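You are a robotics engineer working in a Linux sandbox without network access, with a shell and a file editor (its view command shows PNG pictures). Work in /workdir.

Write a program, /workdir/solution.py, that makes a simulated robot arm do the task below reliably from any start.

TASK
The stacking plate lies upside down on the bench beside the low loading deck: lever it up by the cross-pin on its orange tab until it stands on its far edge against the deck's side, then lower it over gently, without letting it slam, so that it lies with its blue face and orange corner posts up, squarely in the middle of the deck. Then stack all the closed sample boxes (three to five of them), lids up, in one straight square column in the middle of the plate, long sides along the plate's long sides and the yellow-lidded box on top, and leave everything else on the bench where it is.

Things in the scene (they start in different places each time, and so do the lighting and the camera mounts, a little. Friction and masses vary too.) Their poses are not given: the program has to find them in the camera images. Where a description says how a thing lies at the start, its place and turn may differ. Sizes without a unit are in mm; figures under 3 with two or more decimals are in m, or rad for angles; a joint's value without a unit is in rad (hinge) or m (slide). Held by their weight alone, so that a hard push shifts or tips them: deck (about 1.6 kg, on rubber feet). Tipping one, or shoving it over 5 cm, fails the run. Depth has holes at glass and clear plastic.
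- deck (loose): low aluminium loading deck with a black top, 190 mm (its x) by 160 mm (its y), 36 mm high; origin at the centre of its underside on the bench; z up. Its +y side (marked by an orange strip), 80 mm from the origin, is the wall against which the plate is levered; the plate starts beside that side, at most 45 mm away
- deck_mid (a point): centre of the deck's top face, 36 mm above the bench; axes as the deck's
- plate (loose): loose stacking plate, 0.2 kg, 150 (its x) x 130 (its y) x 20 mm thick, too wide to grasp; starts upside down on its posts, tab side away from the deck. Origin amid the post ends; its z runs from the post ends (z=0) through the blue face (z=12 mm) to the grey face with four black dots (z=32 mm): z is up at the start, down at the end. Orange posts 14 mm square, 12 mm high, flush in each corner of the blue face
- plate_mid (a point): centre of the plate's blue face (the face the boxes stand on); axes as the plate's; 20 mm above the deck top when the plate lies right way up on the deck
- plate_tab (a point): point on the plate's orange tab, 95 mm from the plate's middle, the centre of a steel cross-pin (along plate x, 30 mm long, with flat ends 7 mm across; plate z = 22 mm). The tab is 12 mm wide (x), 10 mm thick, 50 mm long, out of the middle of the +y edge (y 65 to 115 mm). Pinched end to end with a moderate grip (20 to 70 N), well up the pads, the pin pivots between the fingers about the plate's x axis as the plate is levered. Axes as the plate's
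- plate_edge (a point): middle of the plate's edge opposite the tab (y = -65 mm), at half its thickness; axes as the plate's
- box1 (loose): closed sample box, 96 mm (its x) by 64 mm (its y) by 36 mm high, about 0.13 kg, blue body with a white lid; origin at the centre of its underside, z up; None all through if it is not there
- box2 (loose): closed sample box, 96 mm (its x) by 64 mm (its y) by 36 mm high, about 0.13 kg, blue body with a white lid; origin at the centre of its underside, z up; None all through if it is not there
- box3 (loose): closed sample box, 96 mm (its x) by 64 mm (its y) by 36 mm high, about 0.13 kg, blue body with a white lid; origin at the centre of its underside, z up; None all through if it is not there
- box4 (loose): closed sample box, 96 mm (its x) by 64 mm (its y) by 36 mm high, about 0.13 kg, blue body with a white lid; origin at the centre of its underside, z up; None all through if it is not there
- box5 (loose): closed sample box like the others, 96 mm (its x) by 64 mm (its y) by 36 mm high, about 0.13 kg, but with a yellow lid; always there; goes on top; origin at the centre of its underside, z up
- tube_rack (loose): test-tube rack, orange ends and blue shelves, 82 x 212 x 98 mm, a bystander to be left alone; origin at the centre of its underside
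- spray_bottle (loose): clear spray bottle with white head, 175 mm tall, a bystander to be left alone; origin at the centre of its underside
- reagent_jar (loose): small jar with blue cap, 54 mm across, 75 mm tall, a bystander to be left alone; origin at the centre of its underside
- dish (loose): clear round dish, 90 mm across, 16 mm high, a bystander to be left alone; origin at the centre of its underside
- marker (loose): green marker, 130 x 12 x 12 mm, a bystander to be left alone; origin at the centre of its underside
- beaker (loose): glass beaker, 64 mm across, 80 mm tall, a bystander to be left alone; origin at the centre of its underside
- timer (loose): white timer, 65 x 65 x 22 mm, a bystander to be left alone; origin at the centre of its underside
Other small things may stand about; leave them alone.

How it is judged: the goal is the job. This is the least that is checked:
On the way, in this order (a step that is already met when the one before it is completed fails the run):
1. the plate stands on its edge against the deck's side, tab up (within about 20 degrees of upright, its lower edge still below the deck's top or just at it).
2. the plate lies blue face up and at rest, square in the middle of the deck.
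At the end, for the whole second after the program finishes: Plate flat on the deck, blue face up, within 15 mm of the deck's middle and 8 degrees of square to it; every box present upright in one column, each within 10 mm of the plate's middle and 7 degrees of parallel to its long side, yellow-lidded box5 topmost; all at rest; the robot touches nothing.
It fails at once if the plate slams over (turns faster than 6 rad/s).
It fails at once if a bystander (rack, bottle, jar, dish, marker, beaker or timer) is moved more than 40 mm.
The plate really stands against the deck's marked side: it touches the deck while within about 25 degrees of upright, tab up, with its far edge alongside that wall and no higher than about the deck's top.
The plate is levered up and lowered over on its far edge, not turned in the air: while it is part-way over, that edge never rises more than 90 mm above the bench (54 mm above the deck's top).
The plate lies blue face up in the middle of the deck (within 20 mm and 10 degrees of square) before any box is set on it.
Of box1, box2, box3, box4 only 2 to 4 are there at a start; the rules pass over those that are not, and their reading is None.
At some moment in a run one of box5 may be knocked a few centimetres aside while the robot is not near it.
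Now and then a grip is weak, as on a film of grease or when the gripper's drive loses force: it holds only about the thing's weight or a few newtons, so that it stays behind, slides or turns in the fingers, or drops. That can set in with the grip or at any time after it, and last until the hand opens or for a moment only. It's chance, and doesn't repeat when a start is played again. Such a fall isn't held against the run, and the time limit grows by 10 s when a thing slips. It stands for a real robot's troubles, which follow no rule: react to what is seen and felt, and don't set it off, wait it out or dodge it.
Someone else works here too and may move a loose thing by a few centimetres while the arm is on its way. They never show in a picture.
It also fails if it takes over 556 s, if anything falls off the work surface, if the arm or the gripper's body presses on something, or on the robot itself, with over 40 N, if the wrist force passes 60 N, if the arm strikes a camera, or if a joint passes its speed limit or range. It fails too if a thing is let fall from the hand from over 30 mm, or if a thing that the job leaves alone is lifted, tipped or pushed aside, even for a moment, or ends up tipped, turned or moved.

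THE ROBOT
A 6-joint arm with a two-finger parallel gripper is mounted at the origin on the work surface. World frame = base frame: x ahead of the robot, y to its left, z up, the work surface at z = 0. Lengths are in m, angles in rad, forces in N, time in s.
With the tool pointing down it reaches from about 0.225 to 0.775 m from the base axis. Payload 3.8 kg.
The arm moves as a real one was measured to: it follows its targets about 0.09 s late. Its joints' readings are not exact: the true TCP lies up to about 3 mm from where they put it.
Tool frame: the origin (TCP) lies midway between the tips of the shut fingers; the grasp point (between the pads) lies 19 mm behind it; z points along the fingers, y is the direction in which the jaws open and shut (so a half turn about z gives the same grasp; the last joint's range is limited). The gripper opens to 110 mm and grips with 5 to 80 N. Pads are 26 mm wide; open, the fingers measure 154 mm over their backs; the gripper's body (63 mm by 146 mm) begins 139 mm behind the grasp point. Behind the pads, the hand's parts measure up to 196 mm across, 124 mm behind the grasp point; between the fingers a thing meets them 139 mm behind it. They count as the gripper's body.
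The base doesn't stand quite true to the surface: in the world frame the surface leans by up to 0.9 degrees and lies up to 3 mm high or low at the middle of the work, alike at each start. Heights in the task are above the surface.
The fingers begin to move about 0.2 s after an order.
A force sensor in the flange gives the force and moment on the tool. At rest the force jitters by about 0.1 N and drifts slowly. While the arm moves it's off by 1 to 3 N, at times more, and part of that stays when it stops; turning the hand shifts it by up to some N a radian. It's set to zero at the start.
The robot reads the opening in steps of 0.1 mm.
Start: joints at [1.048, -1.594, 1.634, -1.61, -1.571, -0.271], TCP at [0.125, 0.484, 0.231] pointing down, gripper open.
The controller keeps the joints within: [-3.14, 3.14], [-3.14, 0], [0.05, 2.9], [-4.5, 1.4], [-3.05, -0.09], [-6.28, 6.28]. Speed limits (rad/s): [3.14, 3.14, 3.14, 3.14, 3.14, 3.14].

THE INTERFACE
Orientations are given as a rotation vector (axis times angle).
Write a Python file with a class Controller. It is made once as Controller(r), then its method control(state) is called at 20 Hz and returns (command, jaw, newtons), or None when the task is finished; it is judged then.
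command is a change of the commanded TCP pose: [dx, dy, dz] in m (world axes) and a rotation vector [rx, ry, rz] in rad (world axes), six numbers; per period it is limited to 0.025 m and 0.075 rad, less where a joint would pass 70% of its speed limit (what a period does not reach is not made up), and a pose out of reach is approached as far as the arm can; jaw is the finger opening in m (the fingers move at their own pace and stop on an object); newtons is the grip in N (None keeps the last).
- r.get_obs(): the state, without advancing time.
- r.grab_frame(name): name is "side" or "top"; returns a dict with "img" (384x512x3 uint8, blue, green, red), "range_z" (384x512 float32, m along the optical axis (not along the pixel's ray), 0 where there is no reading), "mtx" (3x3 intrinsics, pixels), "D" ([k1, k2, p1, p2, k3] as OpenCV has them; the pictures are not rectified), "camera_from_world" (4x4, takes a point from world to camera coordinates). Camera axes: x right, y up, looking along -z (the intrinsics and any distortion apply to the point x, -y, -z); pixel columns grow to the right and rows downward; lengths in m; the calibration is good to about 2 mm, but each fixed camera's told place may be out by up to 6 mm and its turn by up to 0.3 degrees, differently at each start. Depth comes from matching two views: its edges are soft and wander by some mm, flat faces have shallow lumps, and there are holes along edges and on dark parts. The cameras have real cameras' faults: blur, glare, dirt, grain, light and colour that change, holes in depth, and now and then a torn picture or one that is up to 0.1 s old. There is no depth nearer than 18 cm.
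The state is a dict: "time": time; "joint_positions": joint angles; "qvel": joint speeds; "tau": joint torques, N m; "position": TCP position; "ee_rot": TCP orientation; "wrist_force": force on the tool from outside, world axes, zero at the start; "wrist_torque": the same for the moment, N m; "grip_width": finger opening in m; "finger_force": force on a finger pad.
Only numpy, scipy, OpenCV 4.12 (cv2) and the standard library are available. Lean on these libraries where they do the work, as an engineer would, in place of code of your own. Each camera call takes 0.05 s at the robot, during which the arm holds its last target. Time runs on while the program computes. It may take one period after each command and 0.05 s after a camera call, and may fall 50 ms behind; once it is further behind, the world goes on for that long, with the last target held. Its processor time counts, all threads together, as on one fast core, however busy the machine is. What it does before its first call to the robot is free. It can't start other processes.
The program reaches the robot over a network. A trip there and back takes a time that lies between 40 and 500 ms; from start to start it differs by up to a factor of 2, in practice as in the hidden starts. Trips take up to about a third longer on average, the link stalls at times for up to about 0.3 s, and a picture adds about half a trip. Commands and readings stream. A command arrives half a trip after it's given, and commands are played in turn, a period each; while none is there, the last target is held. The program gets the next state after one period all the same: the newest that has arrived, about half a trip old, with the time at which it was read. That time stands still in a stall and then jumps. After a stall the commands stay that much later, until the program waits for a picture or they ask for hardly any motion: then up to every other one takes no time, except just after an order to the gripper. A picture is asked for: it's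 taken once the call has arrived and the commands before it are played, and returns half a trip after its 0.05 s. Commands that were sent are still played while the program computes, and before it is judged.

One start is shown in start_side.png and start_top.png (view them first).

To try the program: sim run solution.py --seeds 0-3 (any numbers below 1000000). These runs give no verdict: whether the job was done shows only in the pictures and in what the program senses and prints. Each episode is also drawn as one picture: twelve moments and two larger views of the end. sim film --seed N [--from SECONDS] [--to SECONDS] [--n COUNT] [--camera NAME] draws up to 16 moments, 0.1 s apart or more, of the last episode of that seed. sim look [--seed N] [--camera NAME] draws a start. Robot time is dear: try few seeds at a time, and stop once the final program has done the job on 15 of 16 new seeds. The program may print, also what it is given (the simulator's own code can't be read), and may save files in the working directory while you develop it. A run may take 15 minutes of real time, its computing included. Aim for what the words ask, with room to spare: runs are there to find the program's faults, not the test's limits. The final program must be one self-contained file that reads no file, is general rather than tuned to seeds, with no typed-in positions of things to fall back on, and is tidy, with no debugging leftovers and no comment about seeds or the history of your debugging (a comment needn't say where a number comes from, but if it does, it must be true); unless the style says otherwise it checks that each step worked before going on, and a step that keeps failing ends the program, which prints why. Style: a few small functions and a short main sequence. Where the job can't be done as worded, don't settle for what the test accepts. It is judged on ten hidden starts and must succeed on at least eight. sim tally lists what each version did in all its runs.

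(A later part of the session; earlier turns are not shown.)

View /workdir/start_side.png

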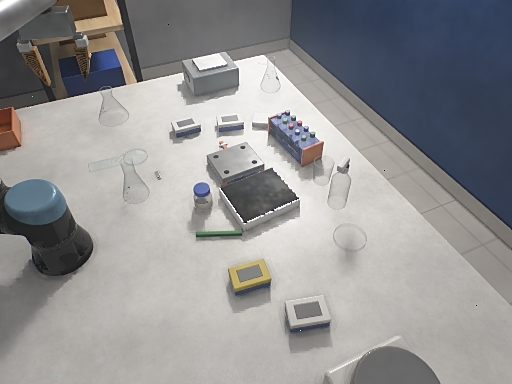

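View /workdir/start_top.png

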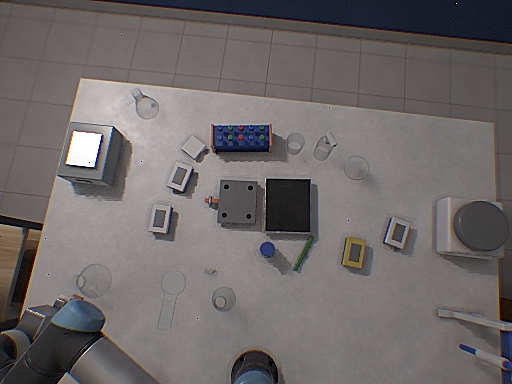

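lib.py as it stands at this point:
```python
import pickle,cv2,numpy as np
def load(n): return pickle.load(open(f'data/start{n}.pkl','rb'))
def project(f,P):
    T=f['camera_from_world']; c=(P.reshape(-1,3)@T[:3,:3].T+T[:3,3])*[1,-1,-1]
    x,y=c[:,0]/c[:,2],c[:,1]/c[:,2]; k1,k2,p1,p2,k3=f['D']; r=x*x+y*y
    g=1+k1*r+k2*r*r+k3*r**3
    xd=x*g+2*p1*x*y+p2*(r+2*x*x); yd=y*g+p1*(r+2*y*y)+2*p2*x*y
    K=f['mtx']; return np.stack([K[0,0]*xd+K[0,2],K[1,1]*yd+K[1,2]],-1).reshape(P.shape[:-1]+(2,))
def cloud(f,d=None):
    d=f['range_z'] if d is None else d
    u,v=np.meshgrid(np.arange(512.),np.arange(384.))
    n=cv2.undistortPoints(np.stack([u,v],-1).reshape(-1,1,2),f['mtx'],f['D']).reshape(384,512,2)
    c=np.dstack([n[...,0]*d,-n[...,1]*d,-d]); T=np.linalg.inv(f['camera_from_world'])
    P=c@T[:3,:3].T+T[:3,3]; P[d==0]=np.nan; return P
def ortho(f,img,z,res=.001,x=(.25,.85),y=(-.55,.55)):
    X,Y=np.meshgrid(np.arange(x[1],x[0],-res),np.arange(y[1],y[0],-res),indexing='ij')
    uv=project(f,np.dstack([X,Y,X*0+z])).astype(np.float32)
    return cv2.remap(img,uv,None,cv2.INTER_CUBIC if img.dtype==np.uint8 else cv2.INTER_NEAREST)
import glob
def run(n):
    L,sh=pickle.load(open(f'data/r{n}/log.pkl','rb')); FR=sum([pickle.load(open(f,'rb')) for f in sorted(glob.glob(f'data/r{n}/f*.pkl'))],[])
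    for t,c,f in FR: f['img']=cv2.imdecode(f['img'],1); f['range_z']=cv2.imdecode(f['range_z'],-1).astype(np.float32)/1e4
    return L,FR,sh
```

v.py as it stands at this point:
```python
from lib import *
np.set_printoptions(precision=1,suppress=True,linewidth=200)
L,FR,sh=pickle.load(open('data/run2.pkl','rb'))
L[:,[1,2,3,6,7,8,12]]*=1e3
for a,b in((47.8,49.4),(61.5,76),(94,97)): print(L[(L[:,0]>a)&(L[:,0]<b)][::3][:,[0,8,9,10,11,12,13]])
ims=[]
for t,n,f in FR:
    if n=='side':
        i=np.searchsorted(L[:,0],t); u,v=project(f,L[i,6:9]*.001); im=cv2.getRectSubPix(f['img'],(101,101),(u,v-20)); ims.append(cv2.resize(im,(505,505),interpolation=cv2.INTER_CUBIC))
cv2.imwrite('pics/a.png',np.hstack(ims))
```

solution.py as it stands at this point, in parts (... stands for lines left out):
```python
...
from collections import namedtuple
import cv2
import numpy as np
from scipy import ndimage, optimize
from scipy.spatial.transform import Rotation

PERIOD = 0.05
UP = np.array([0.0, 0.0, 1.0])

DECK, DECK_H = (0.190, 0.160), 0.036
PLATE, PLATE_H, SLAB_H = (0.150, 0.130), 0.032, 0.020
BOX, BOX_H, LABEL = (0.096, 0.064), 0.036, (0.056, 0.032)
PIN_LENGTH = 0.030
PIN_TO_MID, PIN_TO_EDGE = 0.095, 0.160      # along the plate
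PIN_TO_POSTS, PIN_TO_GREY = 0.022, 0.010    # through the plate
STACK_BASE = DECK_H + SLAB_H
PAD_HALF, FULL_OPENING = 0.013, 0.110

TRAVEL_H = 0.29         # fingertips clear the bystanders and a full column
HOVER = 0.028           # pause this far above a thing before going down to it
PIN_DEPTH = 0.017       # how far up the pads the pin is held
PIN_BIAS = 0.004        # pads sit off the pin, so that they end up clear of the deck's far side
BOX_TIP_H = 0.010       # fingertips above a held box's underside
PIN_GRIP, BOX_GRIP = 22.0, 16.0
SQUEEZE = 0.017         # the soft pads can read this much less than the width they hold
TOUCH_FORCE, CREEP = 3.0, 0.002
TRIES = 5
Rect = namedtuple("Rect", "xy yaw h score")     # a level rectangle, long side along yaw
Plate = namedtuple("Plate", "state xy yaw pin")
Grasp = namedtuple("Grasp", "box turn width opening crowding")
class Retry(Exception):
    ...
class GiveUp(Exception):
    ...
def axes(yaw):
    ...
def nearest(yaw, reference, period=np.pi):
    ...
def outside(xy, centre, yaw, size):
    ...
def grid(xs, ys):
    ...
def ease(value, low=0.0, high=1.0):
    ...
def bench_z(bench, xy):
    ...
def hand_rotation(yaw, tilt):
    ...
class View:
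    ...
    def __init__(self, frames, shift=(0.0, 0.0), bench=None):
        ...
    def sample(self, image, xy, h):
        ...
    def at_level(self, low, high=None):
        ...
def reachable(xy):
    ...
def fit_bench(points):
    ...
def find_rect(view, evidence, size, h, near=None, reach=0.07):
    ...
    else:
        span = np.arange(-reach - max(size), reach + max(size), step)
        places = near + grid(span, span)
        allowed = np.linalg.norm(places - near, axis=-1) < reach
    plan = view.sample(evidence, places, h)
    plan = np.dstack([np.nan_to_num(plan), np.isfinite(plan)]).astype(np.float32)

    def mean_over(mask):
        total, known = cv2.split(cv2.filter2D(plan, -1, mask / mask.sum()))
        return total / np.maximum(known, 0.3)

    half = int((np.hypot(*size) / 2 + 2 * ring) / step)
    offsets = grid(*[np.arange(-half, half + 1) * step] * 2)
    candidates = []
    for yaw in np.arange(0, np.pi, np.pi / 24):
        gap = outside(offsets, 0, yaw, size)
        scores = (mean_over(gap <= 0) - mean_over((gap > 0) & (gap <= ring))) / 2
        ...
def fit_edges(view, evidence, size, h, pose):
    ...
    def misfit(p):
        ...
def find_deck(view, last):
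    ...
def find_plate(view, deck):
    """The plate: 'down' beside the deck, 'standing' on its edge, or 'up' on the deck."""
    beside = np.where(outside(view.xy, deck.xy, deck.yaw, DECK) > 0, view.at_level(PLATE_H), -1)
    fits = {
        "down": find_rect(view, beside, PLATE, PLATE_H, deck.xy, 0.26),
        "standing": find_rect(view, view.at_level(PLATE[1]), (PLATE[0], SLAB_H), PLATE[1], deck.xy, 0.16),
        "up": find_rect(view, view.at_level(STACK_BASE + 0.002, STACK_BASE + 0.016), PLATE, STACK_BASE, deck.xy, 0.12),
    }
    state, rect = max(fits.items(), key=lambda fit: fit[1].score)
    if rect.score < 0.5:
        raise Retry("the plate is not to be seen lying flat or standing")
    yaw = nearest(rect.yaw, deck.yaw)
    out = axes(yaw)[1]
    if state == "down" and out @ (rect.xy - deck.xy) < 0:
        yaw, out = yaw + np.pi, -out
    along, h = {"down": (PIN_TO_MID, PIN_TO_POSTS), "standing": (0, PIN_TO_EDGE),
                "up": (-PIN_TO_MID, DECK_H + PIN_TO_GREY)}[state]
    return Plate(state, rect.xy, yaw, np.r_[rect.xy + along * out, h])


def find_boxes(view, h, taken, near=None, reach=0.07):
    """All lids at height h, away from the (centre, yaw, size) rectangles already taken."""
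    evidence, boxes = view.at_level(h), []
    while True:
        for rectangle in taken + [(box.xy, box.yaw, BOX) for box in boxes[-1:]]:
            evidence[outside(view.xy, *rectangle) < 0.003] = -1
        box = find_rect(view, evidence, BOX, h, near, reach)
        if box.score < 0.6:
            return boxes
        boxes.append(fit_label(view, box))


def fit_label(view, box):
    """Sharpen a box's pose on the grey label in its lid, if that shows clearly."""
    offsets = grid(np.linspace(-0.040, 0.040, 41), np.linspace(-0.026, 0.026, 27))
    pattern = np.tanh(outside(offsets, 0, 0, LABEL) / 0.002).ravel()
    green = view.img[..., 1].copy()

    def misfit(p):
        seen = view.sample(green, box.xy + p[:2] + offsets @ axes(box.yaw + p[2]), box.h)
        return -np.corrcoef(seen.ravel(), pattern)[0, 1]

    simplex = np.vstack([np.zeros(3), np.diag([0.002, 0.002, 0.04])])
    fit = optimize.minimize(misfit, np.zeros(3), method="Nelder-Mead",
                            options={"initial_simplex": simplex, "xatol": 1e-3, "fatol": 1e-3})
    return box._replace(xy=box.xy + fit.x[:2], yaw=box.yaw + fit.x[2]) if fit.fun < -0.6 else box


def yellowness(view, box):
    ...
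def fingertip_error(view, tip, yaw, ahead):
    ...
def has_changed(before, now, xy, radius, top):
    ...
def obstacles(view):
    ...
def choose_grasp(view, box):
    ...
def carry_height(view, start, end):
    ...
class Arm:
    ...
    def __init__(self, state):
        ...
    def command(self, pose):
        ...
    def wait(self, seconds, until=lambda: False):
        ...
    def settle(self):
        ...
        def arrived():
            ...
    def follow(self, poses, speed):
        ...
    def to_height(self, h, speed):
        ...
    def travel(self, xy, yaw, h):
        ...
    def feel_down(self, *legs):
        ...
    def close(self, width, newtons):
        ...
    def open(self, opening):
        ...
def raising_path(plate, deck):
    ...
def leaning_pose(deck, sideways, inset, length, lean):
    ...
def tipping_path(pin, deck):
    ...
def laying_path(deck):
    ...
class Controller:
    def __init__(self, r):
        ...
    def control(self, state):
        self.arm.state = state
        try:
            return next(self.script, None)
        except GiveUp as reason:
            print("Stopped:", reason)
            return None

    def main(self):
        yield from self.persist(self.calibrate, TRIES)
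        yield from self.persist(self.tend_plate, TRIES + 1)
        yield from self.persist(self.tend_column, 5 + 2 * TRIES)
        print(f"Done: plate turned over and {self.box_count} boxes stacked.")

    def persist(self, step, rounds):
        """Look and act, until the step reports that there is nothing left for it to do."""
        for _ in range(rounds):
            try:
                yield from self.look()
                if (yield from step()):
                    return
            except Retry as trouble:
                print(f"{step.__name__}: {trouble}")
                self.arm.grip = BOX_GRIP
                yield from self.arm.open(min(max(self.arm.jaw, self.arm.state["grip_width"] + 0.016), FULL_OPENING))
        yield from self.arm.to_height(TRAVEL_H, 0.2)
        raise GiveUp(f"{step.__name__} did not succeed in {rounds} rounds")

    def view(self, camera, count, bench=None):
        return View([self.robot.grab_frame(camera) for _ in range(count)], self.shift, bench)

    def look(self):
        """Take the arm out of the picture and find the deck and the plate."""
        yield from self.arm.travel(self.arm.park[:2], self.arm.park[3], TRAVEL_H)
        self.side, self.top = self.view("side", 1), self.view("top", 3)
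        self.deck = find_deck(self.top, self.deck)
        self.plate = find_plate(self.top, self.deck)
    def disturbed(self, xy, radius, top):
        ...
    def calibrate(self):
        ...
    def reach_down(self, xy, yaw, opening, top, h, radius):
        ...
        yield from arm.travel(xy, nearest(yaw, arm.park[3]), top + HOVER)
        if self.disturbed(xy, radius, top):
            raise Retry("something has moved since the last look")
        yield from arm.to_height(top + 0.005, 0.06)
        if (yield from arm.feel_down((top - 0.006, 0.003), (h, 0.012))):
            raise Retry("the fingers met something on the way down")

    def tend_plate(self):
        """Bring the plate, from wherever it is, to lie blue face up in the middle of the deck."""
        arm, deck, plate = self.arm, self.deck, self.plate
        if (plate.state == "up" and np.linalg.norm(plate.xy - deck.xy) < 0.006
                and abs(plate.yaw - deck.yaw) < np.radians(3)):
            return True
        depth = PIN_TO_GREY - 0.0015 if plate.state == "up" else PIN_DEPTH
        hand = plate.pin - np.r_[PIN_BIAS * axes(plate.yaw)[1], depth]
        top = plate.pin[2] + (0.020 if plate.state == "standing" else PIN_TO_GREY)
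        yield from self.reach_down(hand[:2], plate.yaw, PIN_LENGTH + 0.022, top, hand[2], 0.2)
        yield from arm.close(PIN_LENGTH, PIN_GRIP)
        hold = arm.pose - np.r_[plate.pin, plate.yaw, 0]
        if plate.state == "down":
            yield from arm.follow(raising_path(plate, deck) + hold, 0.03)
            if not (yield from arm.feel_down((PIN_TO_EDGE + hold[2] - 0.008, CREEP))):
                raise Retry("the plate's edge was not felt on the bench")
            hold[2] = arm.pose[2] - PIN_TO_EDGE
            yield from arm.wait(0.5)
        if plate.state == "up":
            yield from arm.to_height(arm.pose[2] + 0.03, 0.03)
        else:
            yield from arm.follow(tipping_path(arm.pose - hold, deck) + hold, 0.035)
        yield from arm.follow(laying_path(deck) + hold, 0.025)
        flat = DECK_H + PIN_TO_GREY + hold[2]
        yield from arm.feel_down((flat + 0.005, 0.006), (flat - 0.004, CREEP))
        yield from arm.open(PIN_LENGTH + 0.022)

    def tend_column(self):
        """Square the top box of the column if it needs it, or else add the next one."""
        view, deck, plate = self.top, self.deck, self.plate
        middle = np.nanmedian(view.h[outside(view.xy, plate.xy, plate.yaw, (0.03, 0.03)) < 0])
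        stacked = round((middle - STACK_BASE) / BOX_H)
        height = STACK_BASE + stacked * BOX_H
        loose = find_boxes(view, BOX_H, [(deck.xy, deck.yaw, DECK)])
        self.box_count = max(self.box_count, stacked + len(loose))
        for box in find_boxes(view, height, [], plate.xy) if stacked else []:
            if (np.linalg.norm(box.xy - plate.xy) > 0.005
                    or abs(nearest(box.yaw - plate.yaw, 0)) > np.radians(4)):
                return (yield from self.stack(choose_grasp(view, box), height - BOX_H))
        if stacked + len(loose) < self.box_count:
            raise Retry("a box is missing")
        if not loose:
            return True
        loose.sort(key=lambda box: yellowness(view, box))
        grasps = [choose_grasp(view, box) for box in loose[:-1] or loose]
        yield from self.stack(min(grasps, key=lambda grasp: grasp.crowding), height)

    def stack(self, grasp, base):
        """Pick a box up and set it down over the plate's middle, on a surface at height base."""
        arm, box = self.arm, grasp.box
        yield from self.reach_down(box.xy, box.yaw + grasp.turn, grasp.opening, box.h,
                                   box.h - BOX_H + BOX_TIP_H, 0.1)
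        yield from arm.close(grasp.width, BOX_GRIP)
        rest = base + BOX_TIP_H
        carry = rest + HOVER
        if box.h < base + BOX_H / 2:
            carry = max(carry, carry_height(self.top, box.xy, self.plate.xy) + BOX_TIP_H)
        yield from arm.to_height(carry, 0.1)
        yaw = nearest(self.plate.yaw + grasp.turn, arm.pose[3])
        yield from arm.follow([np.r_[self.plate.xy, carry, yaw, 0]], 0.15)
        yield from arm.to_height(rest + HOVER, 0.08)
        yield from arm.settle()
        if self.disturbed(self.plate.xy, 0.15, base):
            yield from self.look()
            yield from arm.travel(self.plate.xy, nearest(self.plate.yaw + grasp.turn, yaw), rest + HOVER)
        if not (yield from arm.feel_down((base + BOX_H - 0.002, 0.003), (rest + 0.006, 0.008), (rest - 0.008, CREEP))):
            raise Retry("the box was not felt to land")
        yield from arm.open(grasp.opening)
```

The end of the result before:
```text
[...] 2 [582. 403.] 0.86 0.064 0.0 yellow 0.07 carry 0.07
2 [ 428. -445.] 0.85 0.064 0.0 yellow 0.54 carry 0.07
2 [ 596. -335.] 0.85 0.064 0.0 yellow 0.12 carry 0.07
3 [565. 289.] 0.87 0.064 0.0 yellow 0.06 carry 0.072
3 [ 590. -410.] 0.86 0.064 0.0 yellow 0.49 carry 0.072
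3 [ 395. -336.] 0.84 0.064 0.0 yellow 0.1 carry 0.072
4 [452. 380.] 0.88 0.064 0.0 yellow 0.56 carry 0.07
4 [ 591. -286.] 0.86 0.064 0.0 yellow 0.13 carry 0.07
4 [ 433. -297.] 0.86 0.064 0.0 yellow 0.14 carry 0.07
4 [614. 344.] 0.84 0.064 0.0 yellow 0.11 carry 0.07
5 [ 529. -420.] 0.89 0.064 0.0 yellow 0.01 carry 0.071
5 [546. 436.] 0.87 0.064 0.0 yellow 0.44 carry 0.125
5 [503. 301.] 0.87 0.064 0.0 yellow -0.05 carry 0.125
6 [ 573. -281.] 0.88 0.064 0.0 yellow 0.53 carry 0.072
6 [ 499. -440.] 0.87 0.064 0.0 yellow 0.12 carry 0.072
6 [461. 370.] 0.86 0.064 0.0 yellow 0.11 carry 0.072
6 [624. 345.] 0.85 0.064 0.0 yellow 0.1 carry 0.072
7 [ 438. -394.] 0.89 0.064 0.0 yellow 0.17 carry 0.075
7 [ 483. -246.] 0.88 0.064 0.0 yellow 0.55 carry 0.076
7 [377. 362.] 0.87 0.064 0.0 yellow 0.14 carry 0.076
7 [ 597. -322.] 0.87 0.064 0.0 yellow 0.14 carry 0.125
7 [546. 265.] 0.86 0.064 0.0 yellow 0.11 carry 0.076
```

```bash
cd /workdir; cat > inj.py <<'E'

_C2=Controller
class Controller(_C2):
    left=0
    def control(s,st):
        c=super().control(st); a=s.arm
        if c is None: return c
        if a.held and PLAN and not s.left:
            kind,test=PLAN[0]
            u=axes(s.deck.yaw)[1]@(a.pose[:2]-s.deck.xy)
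            if (kind=='pin')==(a.held<.04) and test(u,a.pose[2]):
                PLAN.pop(0); s.left=10; s.w=a.held+.01; print(T(),'INJECT',kind,round(u,3),round(a.pose[2],3))
        if s.left:
            s.left-=1; return c[0],s.w,c[2]
        return c
E
mk(){ (cat solution.py dbg.py inj.py; echo "PLAN=$2") > $1; }
mk devA.py "[('pin',lambda u,h:h>.06),('pin',lambda u,h:h<.1445 and h>.14 and u<.088),('pin',lambda u,h:u<0),('box',lambda u,h:h>.1)]"
mk devB.py "[('pin',lambda u,h:u<.06),('box',lambda u,h:abs(u)<.16),('box',lambda u,h:abs(u)<.05 and h>.11)]"
mk devC.py "[('pin',lambda u,h:u<-.08),('box',lambda u,h:abs(u)<.115 and h>.11)]"
(sim run devA.py --seeds 8 > oA.txt 2>&1 & sim run devB.py --seeds 9 > oB.txt 2>&1 & sim run devC.py --seeds 10 > oC.txt 2>&1 & wait); cat oA.txt oB.txt oC.txt
```

```text
seed 8: ran (390.15 s, 19.76 s of it while the program computed)
  peaks (forces smoothed over 0.04 s; joint_speed as a share of its limit): {'wrist_N': 14.53, 'joint_speed': 0.31}; upsets: ['box5 knocked at 27.4 s', 'box1 was moved 16 mm at 275.0 s']
  printed:
    1.2 deck [574.   36.6] 348.8 0.87 down [ 11.3 172. ] -6.9 n -1
    20.2  feel True h 34.5 limit 24.0
    23.0  tip [ 5.1 -5.6]
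    26.6  tip [ 2.4 -3.5]
    34.5 deck [570.1  41.7] 349.1 0.87 down [ 11.9 171.3] -7.3 n -1
    53.1  closed 25.6 22.0
    55.9 INJECT pin 0.246 0.06
    56.6  WEAK 0.0 30.5
    tend_plate: what was held has slipped out of the fingers
    57.4  weak over 0.0 5.1
    62.9 deck [570.7  41.7] 348.8 0.87 down [  4.1 161.8] -2.6 n -1
    81.5  closed 25.6 22.0
    91.7 INJECT pin 0.084 0.144
    92.4  WEAK 7.6 27.3
    93.1  weak over 22.0 25.6
    93.4  feel True h 143.1 limit 134.9
    96.5 INJECT pin -0.001 0.14
    97.2  WEAK 16.0 26.2
    tend_plate: what was held has slipped out of the fingers
    98.0  weak over 0.0 0.6
    104.2 deck [570.8  43.7] 349.6 0.86 up [-0.8 62.9] -0.3 n 0
    122.5  closed 25.5 22.0
    132.8  feel True h 37.2 limit 33.3
    139.5 deck [570.2  41.4] 348.9 0.69 up [0.1 4.9] -0.1 n 0
    144.6 deck [570.   41.2] 348.8 0.7 up [0.3 5.1] -0.3 n 0
    167.8 INJECT box -0.426 0.102
    168.6  WEAK 0.0 69.3
    tend_column: what was held has slipped out of the fingers
    169.2  weak over 0.0 10.8
    176.1 deck [570.3  41.3] 349.0 0.71 up [-0.3  5. ] -0.5 n 0
    212.5  feel True h 65.5 limit 58.0
    218.8 deck [570.4  41.3] 348.7 0.71 up [-0.6  4.8] -0.3 n 1 (array([1.2, 1.2]), 0.1, 0.88)
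    256.5  feel True h 101.4 limit 94.0
    262.4 deck [570.   41.5] 348.9 0.68 up [0.6 5.1] -0.0 n 2 (array([1.3, 0.5]), -0.7, 0.85)
    298.8  feel True h 137.5 limit 130.0
    304.6 deck [570.1  41.6] 348.8 0.68 up [-0.3  4.9] 0.1 n 3 (array([-0.8,  1.1]), -0.3, 0.86)
    338.3  feel True h 173.5 limit 166.0
    343.8 deck [570.7  41.1] 348.9 0.65 up [-0.7  5.3] -0.5 n 4 (array([-2.6,  1. ]), 0.4, 0.9)
    369.5  changed 4
    378.3  feel True h 209.5 limit 202.0
    383.8 deck [571.1  40.9] 348.5 0.65 up [-2.   5.2] 0.0 n 5 (array([0.3, 1.2]), -0.6, 0.95)
    Done: plate turned over and 5 boxes stacked.
    saved run 64992
seed 8 drawn, picture: /workdir/pics/film_18_8.png
1 run
seed 9: ran (98.57 s, 5.69 s of it while the program computed)
  peaks (forces smoothed over 0.04 s; joint_speed as a share of its limit): {'wrist_N': 10.52, 'joint_speed': 0.29}; upsets: ['box5 knocked at 53.3 s']
  printed:
    1.1 deck [578.3 -65.7] 6.4 0.92 down [  5.9 175.2] 4.9 n -1
    19.8  feel True h 34.0 limit 24.0
    22.5  tip [7.9 2.4]
    25.4  tip [7.8 1.4]
    33.2 deck [570.  -67.6] 6.2 0.91 down [  5.9 174.4] 5.2 n -1
    50.3  closed 25.6 22.0
    62.3  feel True h 142.8 limit 134.9
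    64.1 INJECT pin 0.059 0.146
    64.8  WEAK 0.0 30.5
    tend_plate: what was held has slipped out of the fingers
    65.4  weak over 0.0 1.8
    tend_plate: the plate is not to be seen lying flat or standing
    tend_plate: the plate is not to be seen lying flat or standing
    tend_plate: the plate is not to be seen lying flat or standing
    tend_plate: the plate is not to be seen lying flat or standing
    tend_plate: the plate is not to be seen lying flat or standing
    Stopped: tend_plate did not succeed in 6 rounds
    saved run 35145
seed 9 drawn, picture: /workdir/pics/film_19_9.png
1 run
seed 10: ran (260.51 s, 34.36 s of it while the program computed)
  peaks (forces smoothed over 0.04 s; joint_speed as a share of its limit): {'wrist_N': 9.78, 'joint_speed': 0.25}; upsets: ['box5 knocked at 55.3 s']
  printed:
    1.1 deck [653.4 -93.6] 351.4 0.9 down [ -0.7 157.3] 5.4 n -1
    20.1  feel True h 33.8 limit 24.0
    22.8  tip [ 3.6 -4.6]
    25.6  tip [ 2.6 -2.9]
    33.6 deck [650.8 -90.3] 351.4 0.89 down [ -1.3 157.5] 5.4 n -1
    51.0  closed 25.6 22.0
    62.3  feel True h 143.6 limit 134.9
    68.8 INJECT pin -0.08 0.076
    69.5  WEAK 0.0 30.3
    tend_plate: what was held has slipped out of the fingers
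    70.1  weak over 0.0 4.2
    77.2 deck [649.9 -91.8] 351.6 0.83 up [ -1.5 -20.6] -0.2 n 0
    94.9  closed 25.5 22.0
    104.1  feel True h 37.1 limit 33.3
    111.2 deck [650.6 -90.3] 351.1 0.71 up [-1.  -2.4] -1.1 n 0
    115.4 deck [650.  -90.2] 351.6 0.67 up [-0.  -1.8] -1.5 n 0
    147.2  feel True h 66.9 limit 58.0
    153.9 deck [650.6 -90.2] 351.4 0.72 up [-0.5 -2.5] -1.2 n 1 (array([-2.3,  1.6]), 0.1, 0.89)
    176.0 INJECT box 0.108 0.133
    176.7  WEAK 0.0 67.2
    tend_column: what was held has slipped out of the fingers
    177.4  weak over 0.0 18.3
    183.7 deck [650.3 -90.1] 351.2 0.69 up [-0.1 -2.1] -1.3 n 1 (array([-2.8,  1.9]), -0.2, 0.89)
    tend_column: a box is missing
    190.0 deck [649.8 -90.3] 351.4 0.67 up [ 0.6 -1.4] -1.2 n 1 (array([-3. ,  1.5]), -0.5, 0.88)
    tend_column: a box is missing
    196.4 deck [650.  -89.9] 351.4 0.68 up [ 0.7 -1.6] -1.2 n 1 (array([-3.3,  1.4]), -0.5, 0.88)
    tend_column: a box is missing
    202.7 deck [650.4 -89.4] 351.2 0.68 up [-0.5 -1.6] -1.3 n 1 (array([-2.5,  0.8]), -0.6, 0.89)
    tend_column: a box is missing
    209.1 deck [649.8 -90.1] 351.4 0.7 up [ 0.4 -1.9] -1.4 n 1 (array([-2.9,  1.8]), -0.4, 0.88)
    tend_column: a box is missing
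    214.8 deck [650.8 -90.2] 351.9 0.63 up [ 0.2 -2.2] -1.7 n 1 (array([-3.7,  2. ]), -0.6, 0.89)
    tend_column: a box is missing
    220.6 deck [650.2 -90. ] 351.2 0.71 up [-0.1 -1.8] -1.5 n 1 (array([-2.7,  1.6]), 0.0, 0.88)
    tend_column: a box is missing
    226.2 deck [650.7 -90.1] 351.5 0.7 up [-0.9 -2.1] -1.2 n 1 (array([-2.5,  1.8]), -1.0, 0.88)
    tend_column: a box is missing
    231.6 deck [650.3 -89.9] 351.5 0.73 up [ 0.1 -1.7] -1.5 n 1 (array([-3. ,  1.3]), -0.4, 0.89)
    tend_column: a box is missing
    237.1 deck [650.6 -90.1] 351.8 0.71 up [ 0.1 -2.1] -1.6 n 1 (array([-3.4,  1.9]), -0.5, 0.89)
    tend_column: a box is missing
    242.7 deck [650.3 -89.6] 351.6 0.74 up [-0.1 -1.7] -1.6 n 1 (array([-2.6,  1. ]), -0.6, 0.9)
    tend_column: a box is missing
    248.4 deck [650.5 -89.9] 351.2 0.67 up [-0.3 -1.5] -1.6 n 1 (array([-2.8,  1.1]), 0.1, 0.88)
    tend_column: a box is missing
    253.8 deck [650.2 -90.1] 351.3 0.72 up [ 0.1 -1.7] -1.6 n 1 (array([-2.9,  1.6]), 0.0, 0.88)
    tend_column: a box is missing
    Stopped: tend_column did not succeed in 15 rounds
    saved run 56725
seed 10 drawn, picture: /workdir/pics/film_20_10.png
1 run
```

View /workdir/pics/film_19_9.png

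View /workdir/pics/film_20_10.png

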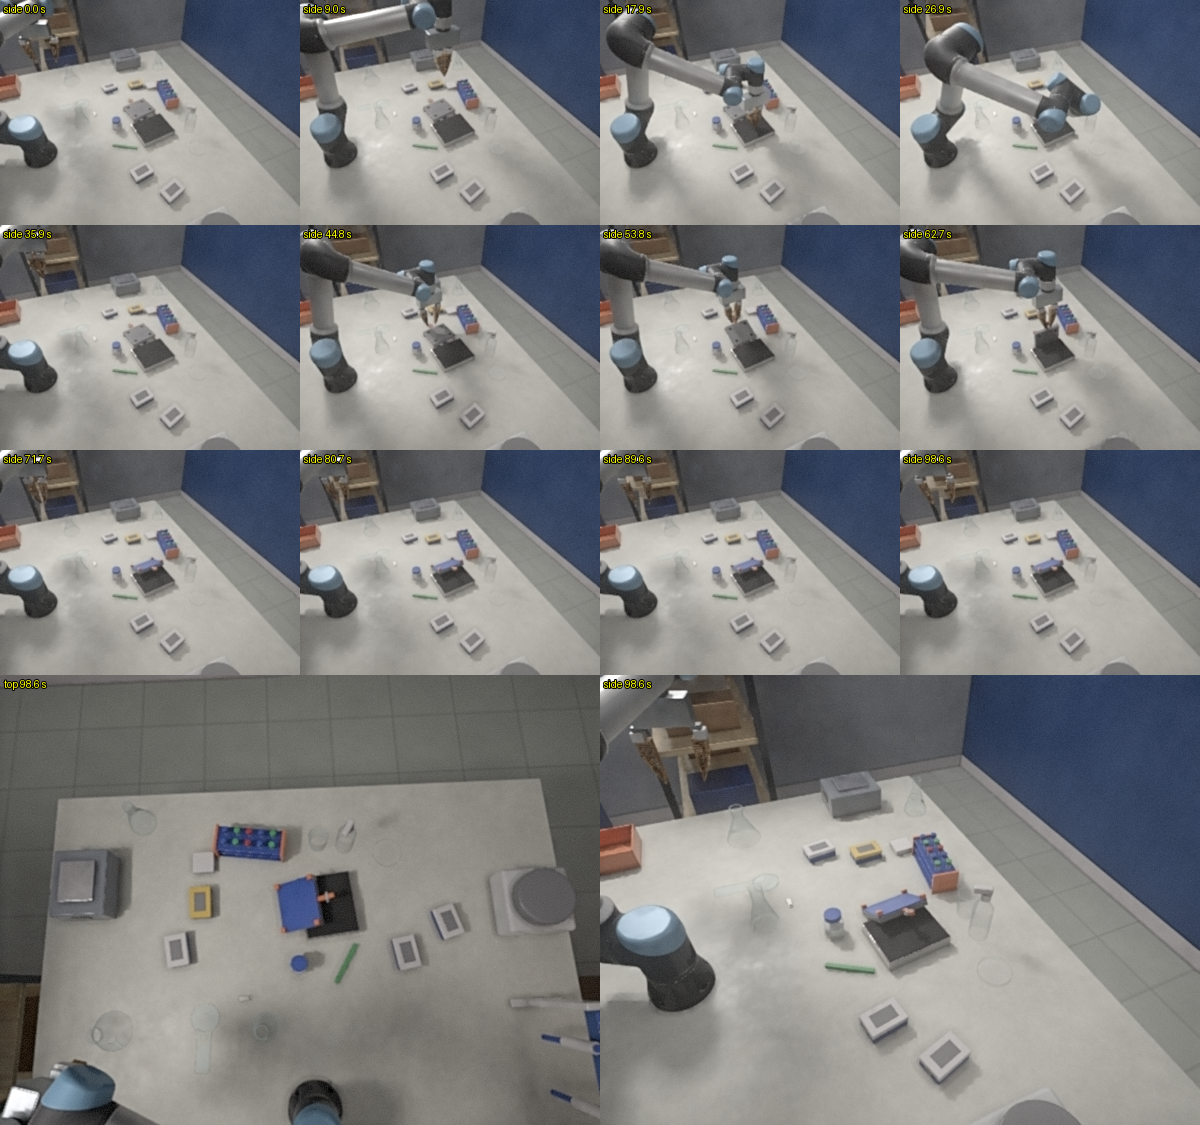

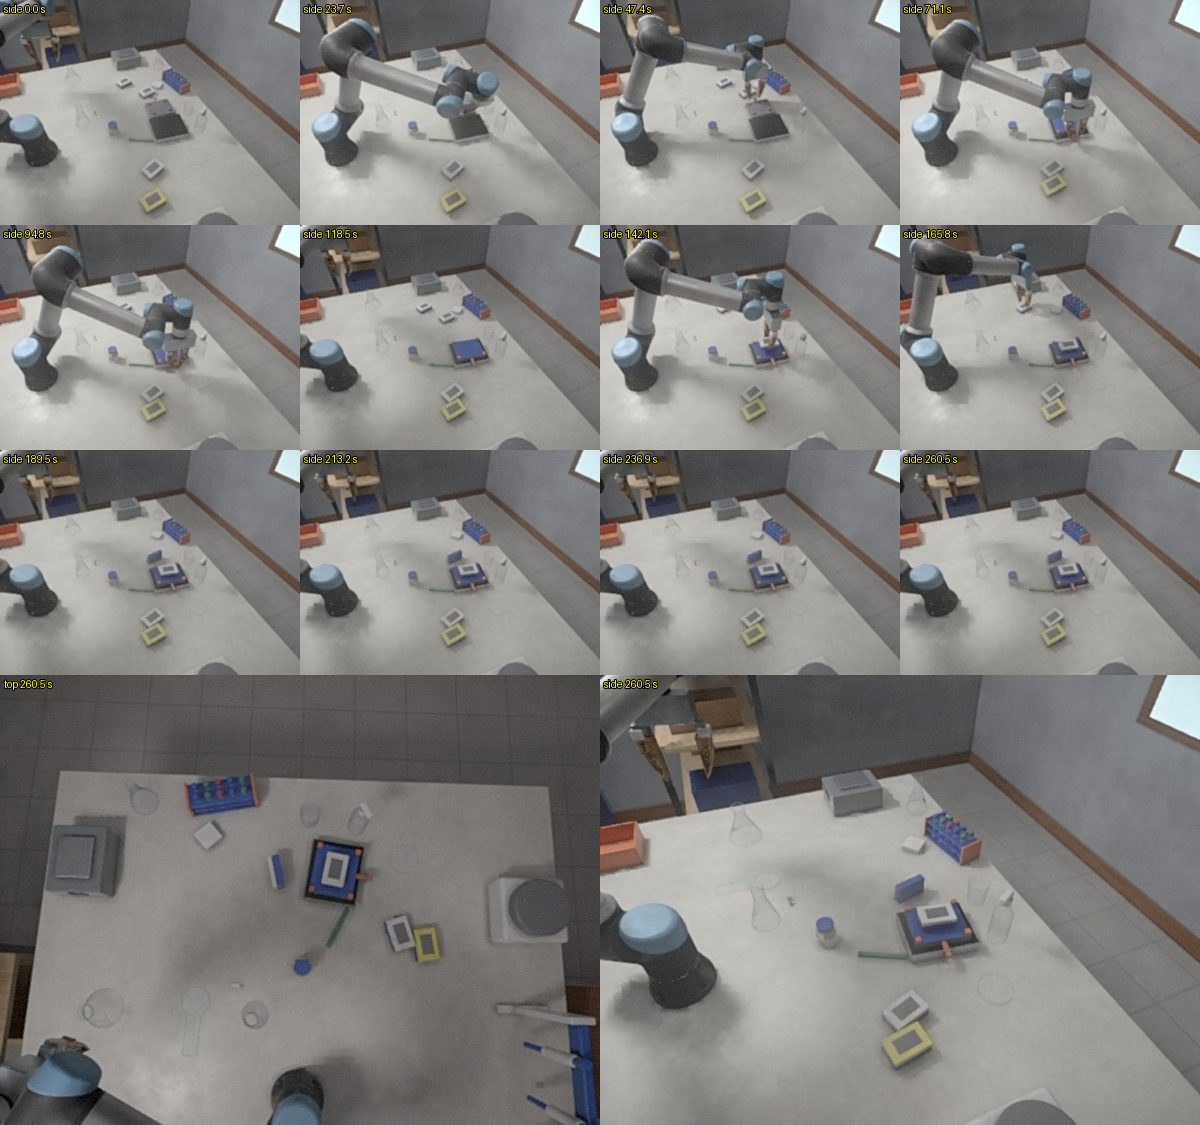

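```bash
cd /workdir; cat > v.py <<'E'
from lib import *
import solution as S
rows=[]
for n in (35145,56725):
    L,FR,sh=run(n); fs=[f for t,c,f in FR if c=='top'][-3:]; v=S.View(fs,sh)
    G=S.grid(np.arange(.85,.35,-.001),np.arange(.35,-.35,-.001))
    H=v.sample(v.h.astype(np.float32),G,.05); Hc=cv2.applyColorMap(np.clip(np.nan_to_num((H+.01)/.12*255),0,255).astype(np.uint8),cv2.COLORMAP_JET); Hc[np.isnan(H)]=0
    rows.append(np.hstack([v.sample(v.img,G,.05).astype(np.uint8),Hc]))
cv2.imwrite('pics/a.png',np.vstack(rows))
E
python3 v.py
```

View /workdir/pics/a.png

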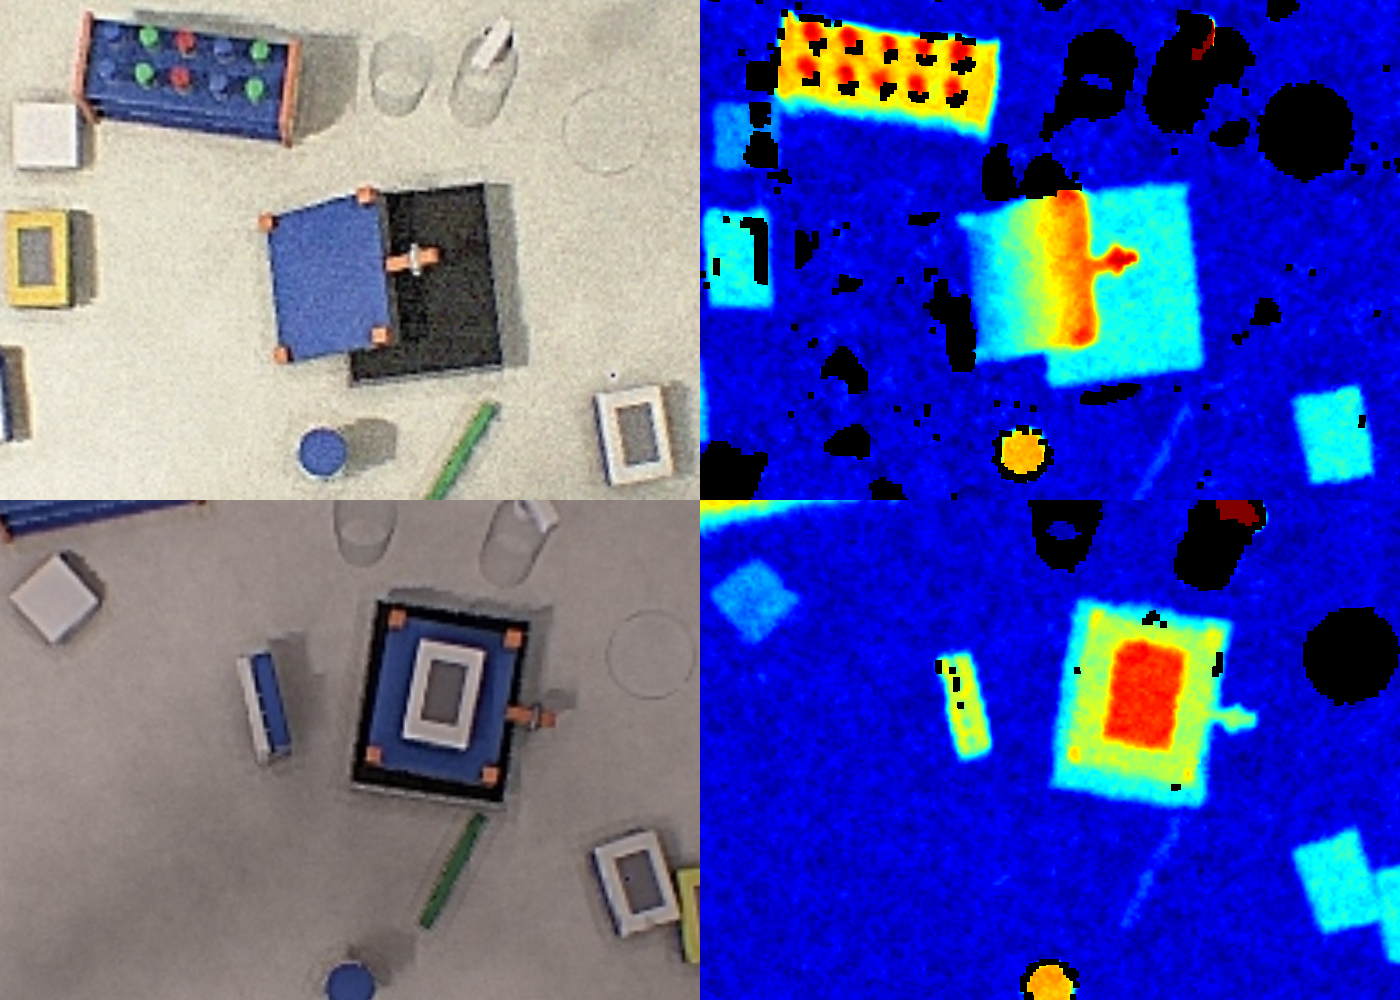

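```bash
cd /workdir; python3 - <<'E'
s=open('solution.py').read()
def rep(a,b):
    global s
    assert a in s,a
    s=s.replace(a,b)
rep('''    def mean_over(mask):
        total, known = cv2.split(cv2.filter2D(plan, -1, mask / mask.sum()))
        return total / np.maximum(known, 0.3)
''','''    def mean_over(mask, least_known):
        total, known = cv2.split(cv2.filter2D(plan, -1, mask / mask.sum()))
        return total / np.maximum(known, least_known)
''')
rep("(mean_over(gap <= 0) - mean_over((gap > 0) & (gap <= ring))) / 2","(mean_over(gap <= 0, 0.3) - mean_over((gap > 0) & (gap <= ring), 0.8)) / 2")
rep('''    if rect.score < 0.5:
        raise Retry("the plate is not to be seen lying flat or standing")
''','''    if rect.score < 0.6:
        return find_leaning_plate(view, deck)
''')
rep('''def find_boxes(''','''def find_leaning_plate(view, deck):
    """The plate as a fall can leave it: blue face up, sloping from the bench over the deck's edge."""
    from_wall = (view.xy - deck.xy) @ axes(deck.yaw)[1] - DECK[1] / 2
    fits = []
    for slope in np.arange(0.28, 0.6, 0.06):
        face = DECK_H + SLAB_H / np.cos(slope) - from_wall * np.tan(slope)
        middle = PLATE[1] / 2 * np.sin(slope) + SLAB_H * np.cos(slope)
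        fits.append(find_rect(view, view.at_level(face), (PLATE[0], PLATE[1] * np.cos(slope)), middle, deck.xy, 0.16))
    rect = max(fits, key=lambda fit: fit.score)
    if rect.score < 0.6:
        raise Retry("the plate is not to be seen")
    yaw = nearest(rect.yaw, deck.yaw)
    uphill = -axes(yaw)[1]
    face = (outside(view.xy, rect.xy, yaw, (0.11, 0.085)) < 0) & ~view.hole
    rise, middle = np.polyfit((view.xy[face] - rect.xy) @ uphill, view.h[face], 1)
    along, above = np.array([PIN_TO_MID, PIN_TO_GREY - SLAB_H]) @ axes(np.arctan(rise))
    return Plate("leaning", rect.xy, yaw, np.r_[rect.xy + along * uphill, middle + above])


def find_boxes(''')
rep('''"""The plate: 'down' beside the deck, 'standing' on its edge, or 'up' on the deck."""''','''"""The plate: 'down' beside the deck, 'standing' on its edge, 'up' on the deck, or 'leaning'."""''')
a=s.index('    def main(self)'); b=s.index('    def view(self')
s=s[:a]+'''    def main(self):
        yield from self.persist(self.calibrate, 1)
        yield from self.persist(self.tend_plate, 4)
        yield from self.persist(self.tend_column, 10)
        print(f"Done: the plate is turned over and {self.box_count} boxes are stacked on it.")

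    def persist(self, step, rounds):
        """Look and act until the step finds nothing left to do, starting afresh after a setback."""
        arm, setbacks = self.arm, 0
        while rounds and setbacks < SETBACKS:
            try:
                yield from self.look()
                if (yield from step()):
                    return
                rounds -= 1
                reason = "the result keeps coming out wrong"
            except Retry as trouble:
                print(f"{step.__name__}: {trouble}")
                setbacks, reason = setbacks + 1, trouble
                yield from arm.open(min(max(arm.jaw, arm.state["grip_width"] + 0.02), FULL_OPENING))
        yield from arm.to_height(TRAVEL_H, 0.2)
        raise GiveUp(f"{step.__name__} keeps failing: {reason}")

'''+s[b:]
rep("TRIES = 5\n","SETBACKS = 6            # in one step, before giving up\n")
a=s.index('    def tend_plate(self)'); b=s.index('    def stack(self')
s=s[:a]+'''    def tend_plate(self):
        """Bring the plate, from wherever it is, to lie blue face up in the middle of the deck."""
        arm, deck, plate = self.arm, self.deck, self.plate
        if plate.state == "up" and lined_up(plate, deck):
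            return True
        hold = yield from self.take_pin(plate)
        if plate.state == "down":
            yield from arm.follow(raising_path(plate, deck) + hold, 0.03)
            if not (yield from arm.feel_down((PIN_TO_EDGE + hold[2] - 0.008, CREEP))):
                raise Retry("the plate's edge was not felt on the bench")
            hold[2] = arm.pose[2] - PIN_TO_EDGE
            yield from arm.wait(0.5)
        if plate.state in ("down", "standing"):
            yield from arm.follow(tipping_path(arm.pose - hold, deck) + hold, 0.035)
        else:
            yield from arm.to_height(arm.pose[2] + 0.025, 0.03)
        yield from arm.follow(laying_path(deck) + hold, 0.025)
        flat = DECK_H + PIN_TO_GREY + hold[2]
        yield from arm.feel_down((flat + 0.005, 0.006), (flat - 0.004, CREEP))
        yield from arm.open(PIN_OPENING)

    def take_pin(self, plate):
        """Pinch the pin end to end; return the hand's pose less the pin's."""
        over_deck = plate.state in ("up", "leaning")
        depth = min(PIN_DEPTH, plate.pin[2] - DECK_H - 0.0015) if over_deck else PIN_DEPTH
        hand = plate.pin - np.r_[PIN_BIAS * axes(plate.yaw)[1], depth]
        top = plate.pin[2] + (0.020 if plate.state == "standing" else PIN_TO_GREY)
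        yield from self.reach_down(hand[:2], plate.yaw, PIN_OPENING, top, hand[2], 0.2)
        yield from self.arm.close(PIN_LENGTH, PIN_GRIP)
        return self.arm.pose - np.r_[plate.pin, plate.yaw, 0]

    def tend_column(self):
        """Square the top box of the column if it needs it, or else add the next one."""
        view, deck, plate = self.top, self.deck, self.plate
        stacked, topmost = find_column(view, plate)
        height = STACK_BASE + stacked * BOX_H
        loose = find_boxes(view, BOX_H, [(deck.xy, deck.yaw, DECK)])
        self.box_count = max(self.box_count, stacked + len(loose))
        if topmost and not lined_up(topmost, plate):
            yield from self.stack(choose_grasp(view, topmost), height - BOX_H)
        elif stacked + len(loose) < self.box_count or any(yellowness(view, box) < -0.6 for box in loose):
            raise Retry("a box is missing or no longer lies lid up")
        elif loose:
            loose.sort(key=lambda box: yellowness(view, box))
            grasps = [choose_grasp(view, box) for box in loose[:-1] or loose]
            yield from self.stack(min(grasps, key=lambda grasp: grasp.crowding), height)
        elif not topmost or yellowness(view, topmost) < 0.25:
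            raise Retry("no box is left, but the yellow lid is not on top")
        else:
            return True

'''+s[b:]
rep('''def fit_label(''','''def find_column(view, plate):
    """How many boxes are on the plate, and the topmost of them."""
    footprint = outside(view.xy, plate.xy, plate.yaw, BOX) < 0
    count = round((np.nanpercentile(view.h[footprint], 85) - STACK_BASE) / BOX_H)
    if count == 0:
        return 0, None
    lids = find_boxes(view, STACK_BASE + count * BOX_H, [], plate.xy)
    if not lids:
        raise Retry("what lies on the plate is not a level box")
    return count, lids[0]


def fit_label(''')
rep('''def grid(''','''def lined_up(upper, lower):
    return (np.linalg.norm(upper.xy - lower.xy) < 0.0055
            and abs(nearest(upper.yaw - lower.yaw, 0)) < np.radians(3.5))


def grid(''')
rep("PIN_LENGTH = 0.030\n","PIN_LENGTH, PIN_OPENING = 0.030, 0.052\n")
rep("def find_boxes(view, h, taken, near=None, reach=0.07):","def find_boxes(view, h, taken, near=None):")
rep("find_rect(view, evidence, BOX, h, near, reach)","find_rect(view, evidence, BOX, h, near)")
open('solution.py','w').write(s)
E
cat > p5.py <<'E'
from lib import *
import solution as S,time
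np.set_printoptions(precision=1,suppress=True)
fr0=S.find_rect
def fr(v,e,size,h,*a):
    r=fr0(v,e,size,h,*a); SC.append(round(float(r.score),2)); return r
S.find_rect=fr
for n in (35145,56725,64992):
    L,FR,sh=run(n); d=None; k=0
    for t in sorted({t for t,c,f in FR}):
        fs=[f for tt,c,f in FR if tt==t and c=='top']
        if len(fs)!=3 or (n==56725 and t>200): continue
        SC=[]; v=S.View(fs,sh); d=S.find_deck(v,d); p=S.find_plate(v,d); SC.append('|')
        c=S.find_column(v,p) if p.state=='up' else (None,None); SC.append('|'); bs=S.find_boxes(v,.036,[(d.xy,d.yaw,S.DECK)]) if p.state=='up' else []
        print(n,t,d.xy*1e3,p.state,S.axes(d.yaw)@(p.xy-d.xy)*1e3,round(np.degrees(p.yaw-d.yaw),1),p.pin*1e3,c[0],c[1] and round(S.yellowness(v,c[1]),2),*SC)
E
python3 p5.py
```

```text
35145 1.1 [570.5 -67.6] down [  5.9 175.2] 4.9 [538.5 200.4  22. ] None None 0.92 0.92 0.85 0.15 0.01 0.85 0.15 0.01 | |
35145 33.2 [570.  -67.6] down [  5.9 174.4] 5.2 [538.1 199.6  22. ] None None 0.93 0.86 0.01 0.01 | |
35145 71.4 [570.  -65.4] leaning [12.8 82.5] 0.5 [583.9 -68.1  94.1] None None 0.87 0.3 0.01 0.46 0.57 0.65 0.71 0.74 0.7 0.62 | |
35145 76.7 [570.6 -66.5] leaning [12.1 83.4] 0.6 [583.8 -68.1  94.4] None None 0.86 0.36 0.12 0.45 0.55 0.63 0.69 0.72 0.7 0.63 | |
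35145 81.9 [570.4 -66.5] leaning [12.6 83.9] 1.0 [584.6 -66.6  95.9] None None 0.88 0.3 0.11 0.43 0.54 0.62 0.68 0.73 0.7 0.63 | |
35145 87.2 [570.  -66.4] leaning [12.3 84.2] 1.7 [585.1 -67.3  93.5] None None 0.87 0.31 0.03 0.46 0.58 0.66 0.71 0.75 0.72 0.63 | |
35145 92.4 [570.  -66.4] leaning [13.  83.8] 0.6 [584.1 -67.5  94.4] None None 0.84 0.34 0.11 0.45 0.56 0.65 0.71 0.73 0.71 0.62 | |
56725 1.1 [650.3 -89.8] down [ -0.7 157.3] 5.4 [678.3 160.7  22. ] None None 0.92 0.9 0.82 0.01 0.01 0.82 0.01 0.01 | |
56725 33.6 [650.8 -90.3] down [ -1.2 157.4] 5.4 [678.2 160.4  22. ] None None 0.9 0.82 0.01 0.01 | |
56725 77.2 [649.9 -91.8] up [ -1.5 -20.6] -0.2 [ 631.2 -205.9   46. ] 0 None 0.83 0.31 0.02 0.81 | | 0.87 0.86 0.78 0.87 0.36
56725 111.2 [650.6 -90.3] up [-1.  -2.4] -1.1 [ 632.8 -186.1   46. ] 0 None 0.71 0.3 0.01 0.77 | | 0.88 0.87 0.79 0.86 0.37
56725 115.4 [650.  -90.2] up [-0.  -1.8] -1.5 [ 633.5 -185.6   46. ] 0 None 0.68 0.31 0.02 0.74 | | 0.86 0.86 0.79 0.86 0.34
56725 153.9 [650.6 -90.2] up [-0.5 -2.5] -1.2 [ 633.4 -186.1   46. ] 1 0.05 0.72 0.3 0.01 0.73 | 0.89 0.0 | 0.86 0.78 0.87 0.37
56725 183.7 [650.3 -90.1] up [-0.1 -2.1] -1.3 [ 633.2 -185.6   46. ] 1 0.05 0.69 0.3 0.01 0.73 | 0.88 0.0 | 0.77 0.87 0.38
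56725 190.0 [649.8 -90.3] up [ 0.6 -1.4] -1.2 [ 633.9 -185.3   46. ] 1 0.05 0.67 0.3 0.01 0.75 | 0.88 0.0 | 0.77 0.87 0.35
56725 196.4 [650.  -89.9] up [ 0.7 -1.6] -1.3 [ 634.2 -185.2   46. ] 1 0.05 0.68 0.3 0.01 0.73 | 0.88 0.0 | 0.78 0.85 0.35
64992 1.2 [570.3  41.2] down [ 11.3 172. ] -6.9 [644.2 298.1  22. ] None None 0.89 0.87 0.84 0.0 0.05 0.84 0.0 0.05 | |
64992 34.5 [570.1  41.7] down [ 11.9 171.3] -7.2 [644.  297.9  22. ] None None 0.87 0.83 0.0 0.07 | |
64992 62.9 [570.7  41.7] down [  4.1 161.8] -2.6 [629.  291.8  22. ] None None 0.87 0.87 0.0 0.08 | |
64992 104.2 [570.8  43.7] up [-0.8 62.9] -0.3 [563.6  12.4  46. ] 0 None 0.85 0.32 0.0 0.83 | | 0.88 0.87 0.86 0.86 0.85 0.37
64992 139.5 [570.2  41.4] up [0.1 4.9] -0.1 [552.8 -47.   46. ] 0 None 0.69 0.32 0.0 0.79 | | 0.88 0.87 0.86 0.85 0.84 0.38
64992 144.6 [570.   41.2] up [0.3 5.1] -0.3 [552.4 -47.   46. ] 0 None 0.7 0.32 0.0 0.81 | | 0.88 0.88 0.87 0.86 0.86 0.37
64992 176.1 [570.3  41.3] up [-0.3  5. ] -0.5 [552.  -46.8  46. ] 0 None 0.71 0.32 0.0 0.81 | | 0.88 0.88 0.88 0.87 0.85 0.38
64992 218.8 [570.4  41.3] up [-0.6  4.8] -0.3 [551.6 -47.   46. ] 1 0.1 0.71 0.33 0.0 0.78 | 0.88 0.0 | 0.88 0.88 0.88 0.87 0.38
64992 262.4 [570.   41.5] up [0.6 5.1] -0.0 [553.3 -46.8  46. ] 2 0.1 0.68 0.32 0.34 0.79 | 0.85 0.0 | 0.89 0.88 0.86 0.38
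64992 304.6 [570.1  41.6] up [-0.3  4.9] 0.1 [552.6 -46.8  46. ] 3 0.1 0.68 0.33 0.08 0.77 | 0.86 0.0 | 0.88 0.86 0.37
64992 343.8 [570.7  41.1] up [-0.7  5.3] -0.5 [552.  -46.7  46. ] 4 0.1 0.66 0.33 0.05 0.76 | 0.9 0.0 | 0.87 0.38
64992 383.8 [571.1  40.9] up [-2.   5.2] 0.0 [551.4 -46.7  46. ] 5 0.56 0.65 0.15 0.05 0.76 | 0.9 0.0 | 0.36
```

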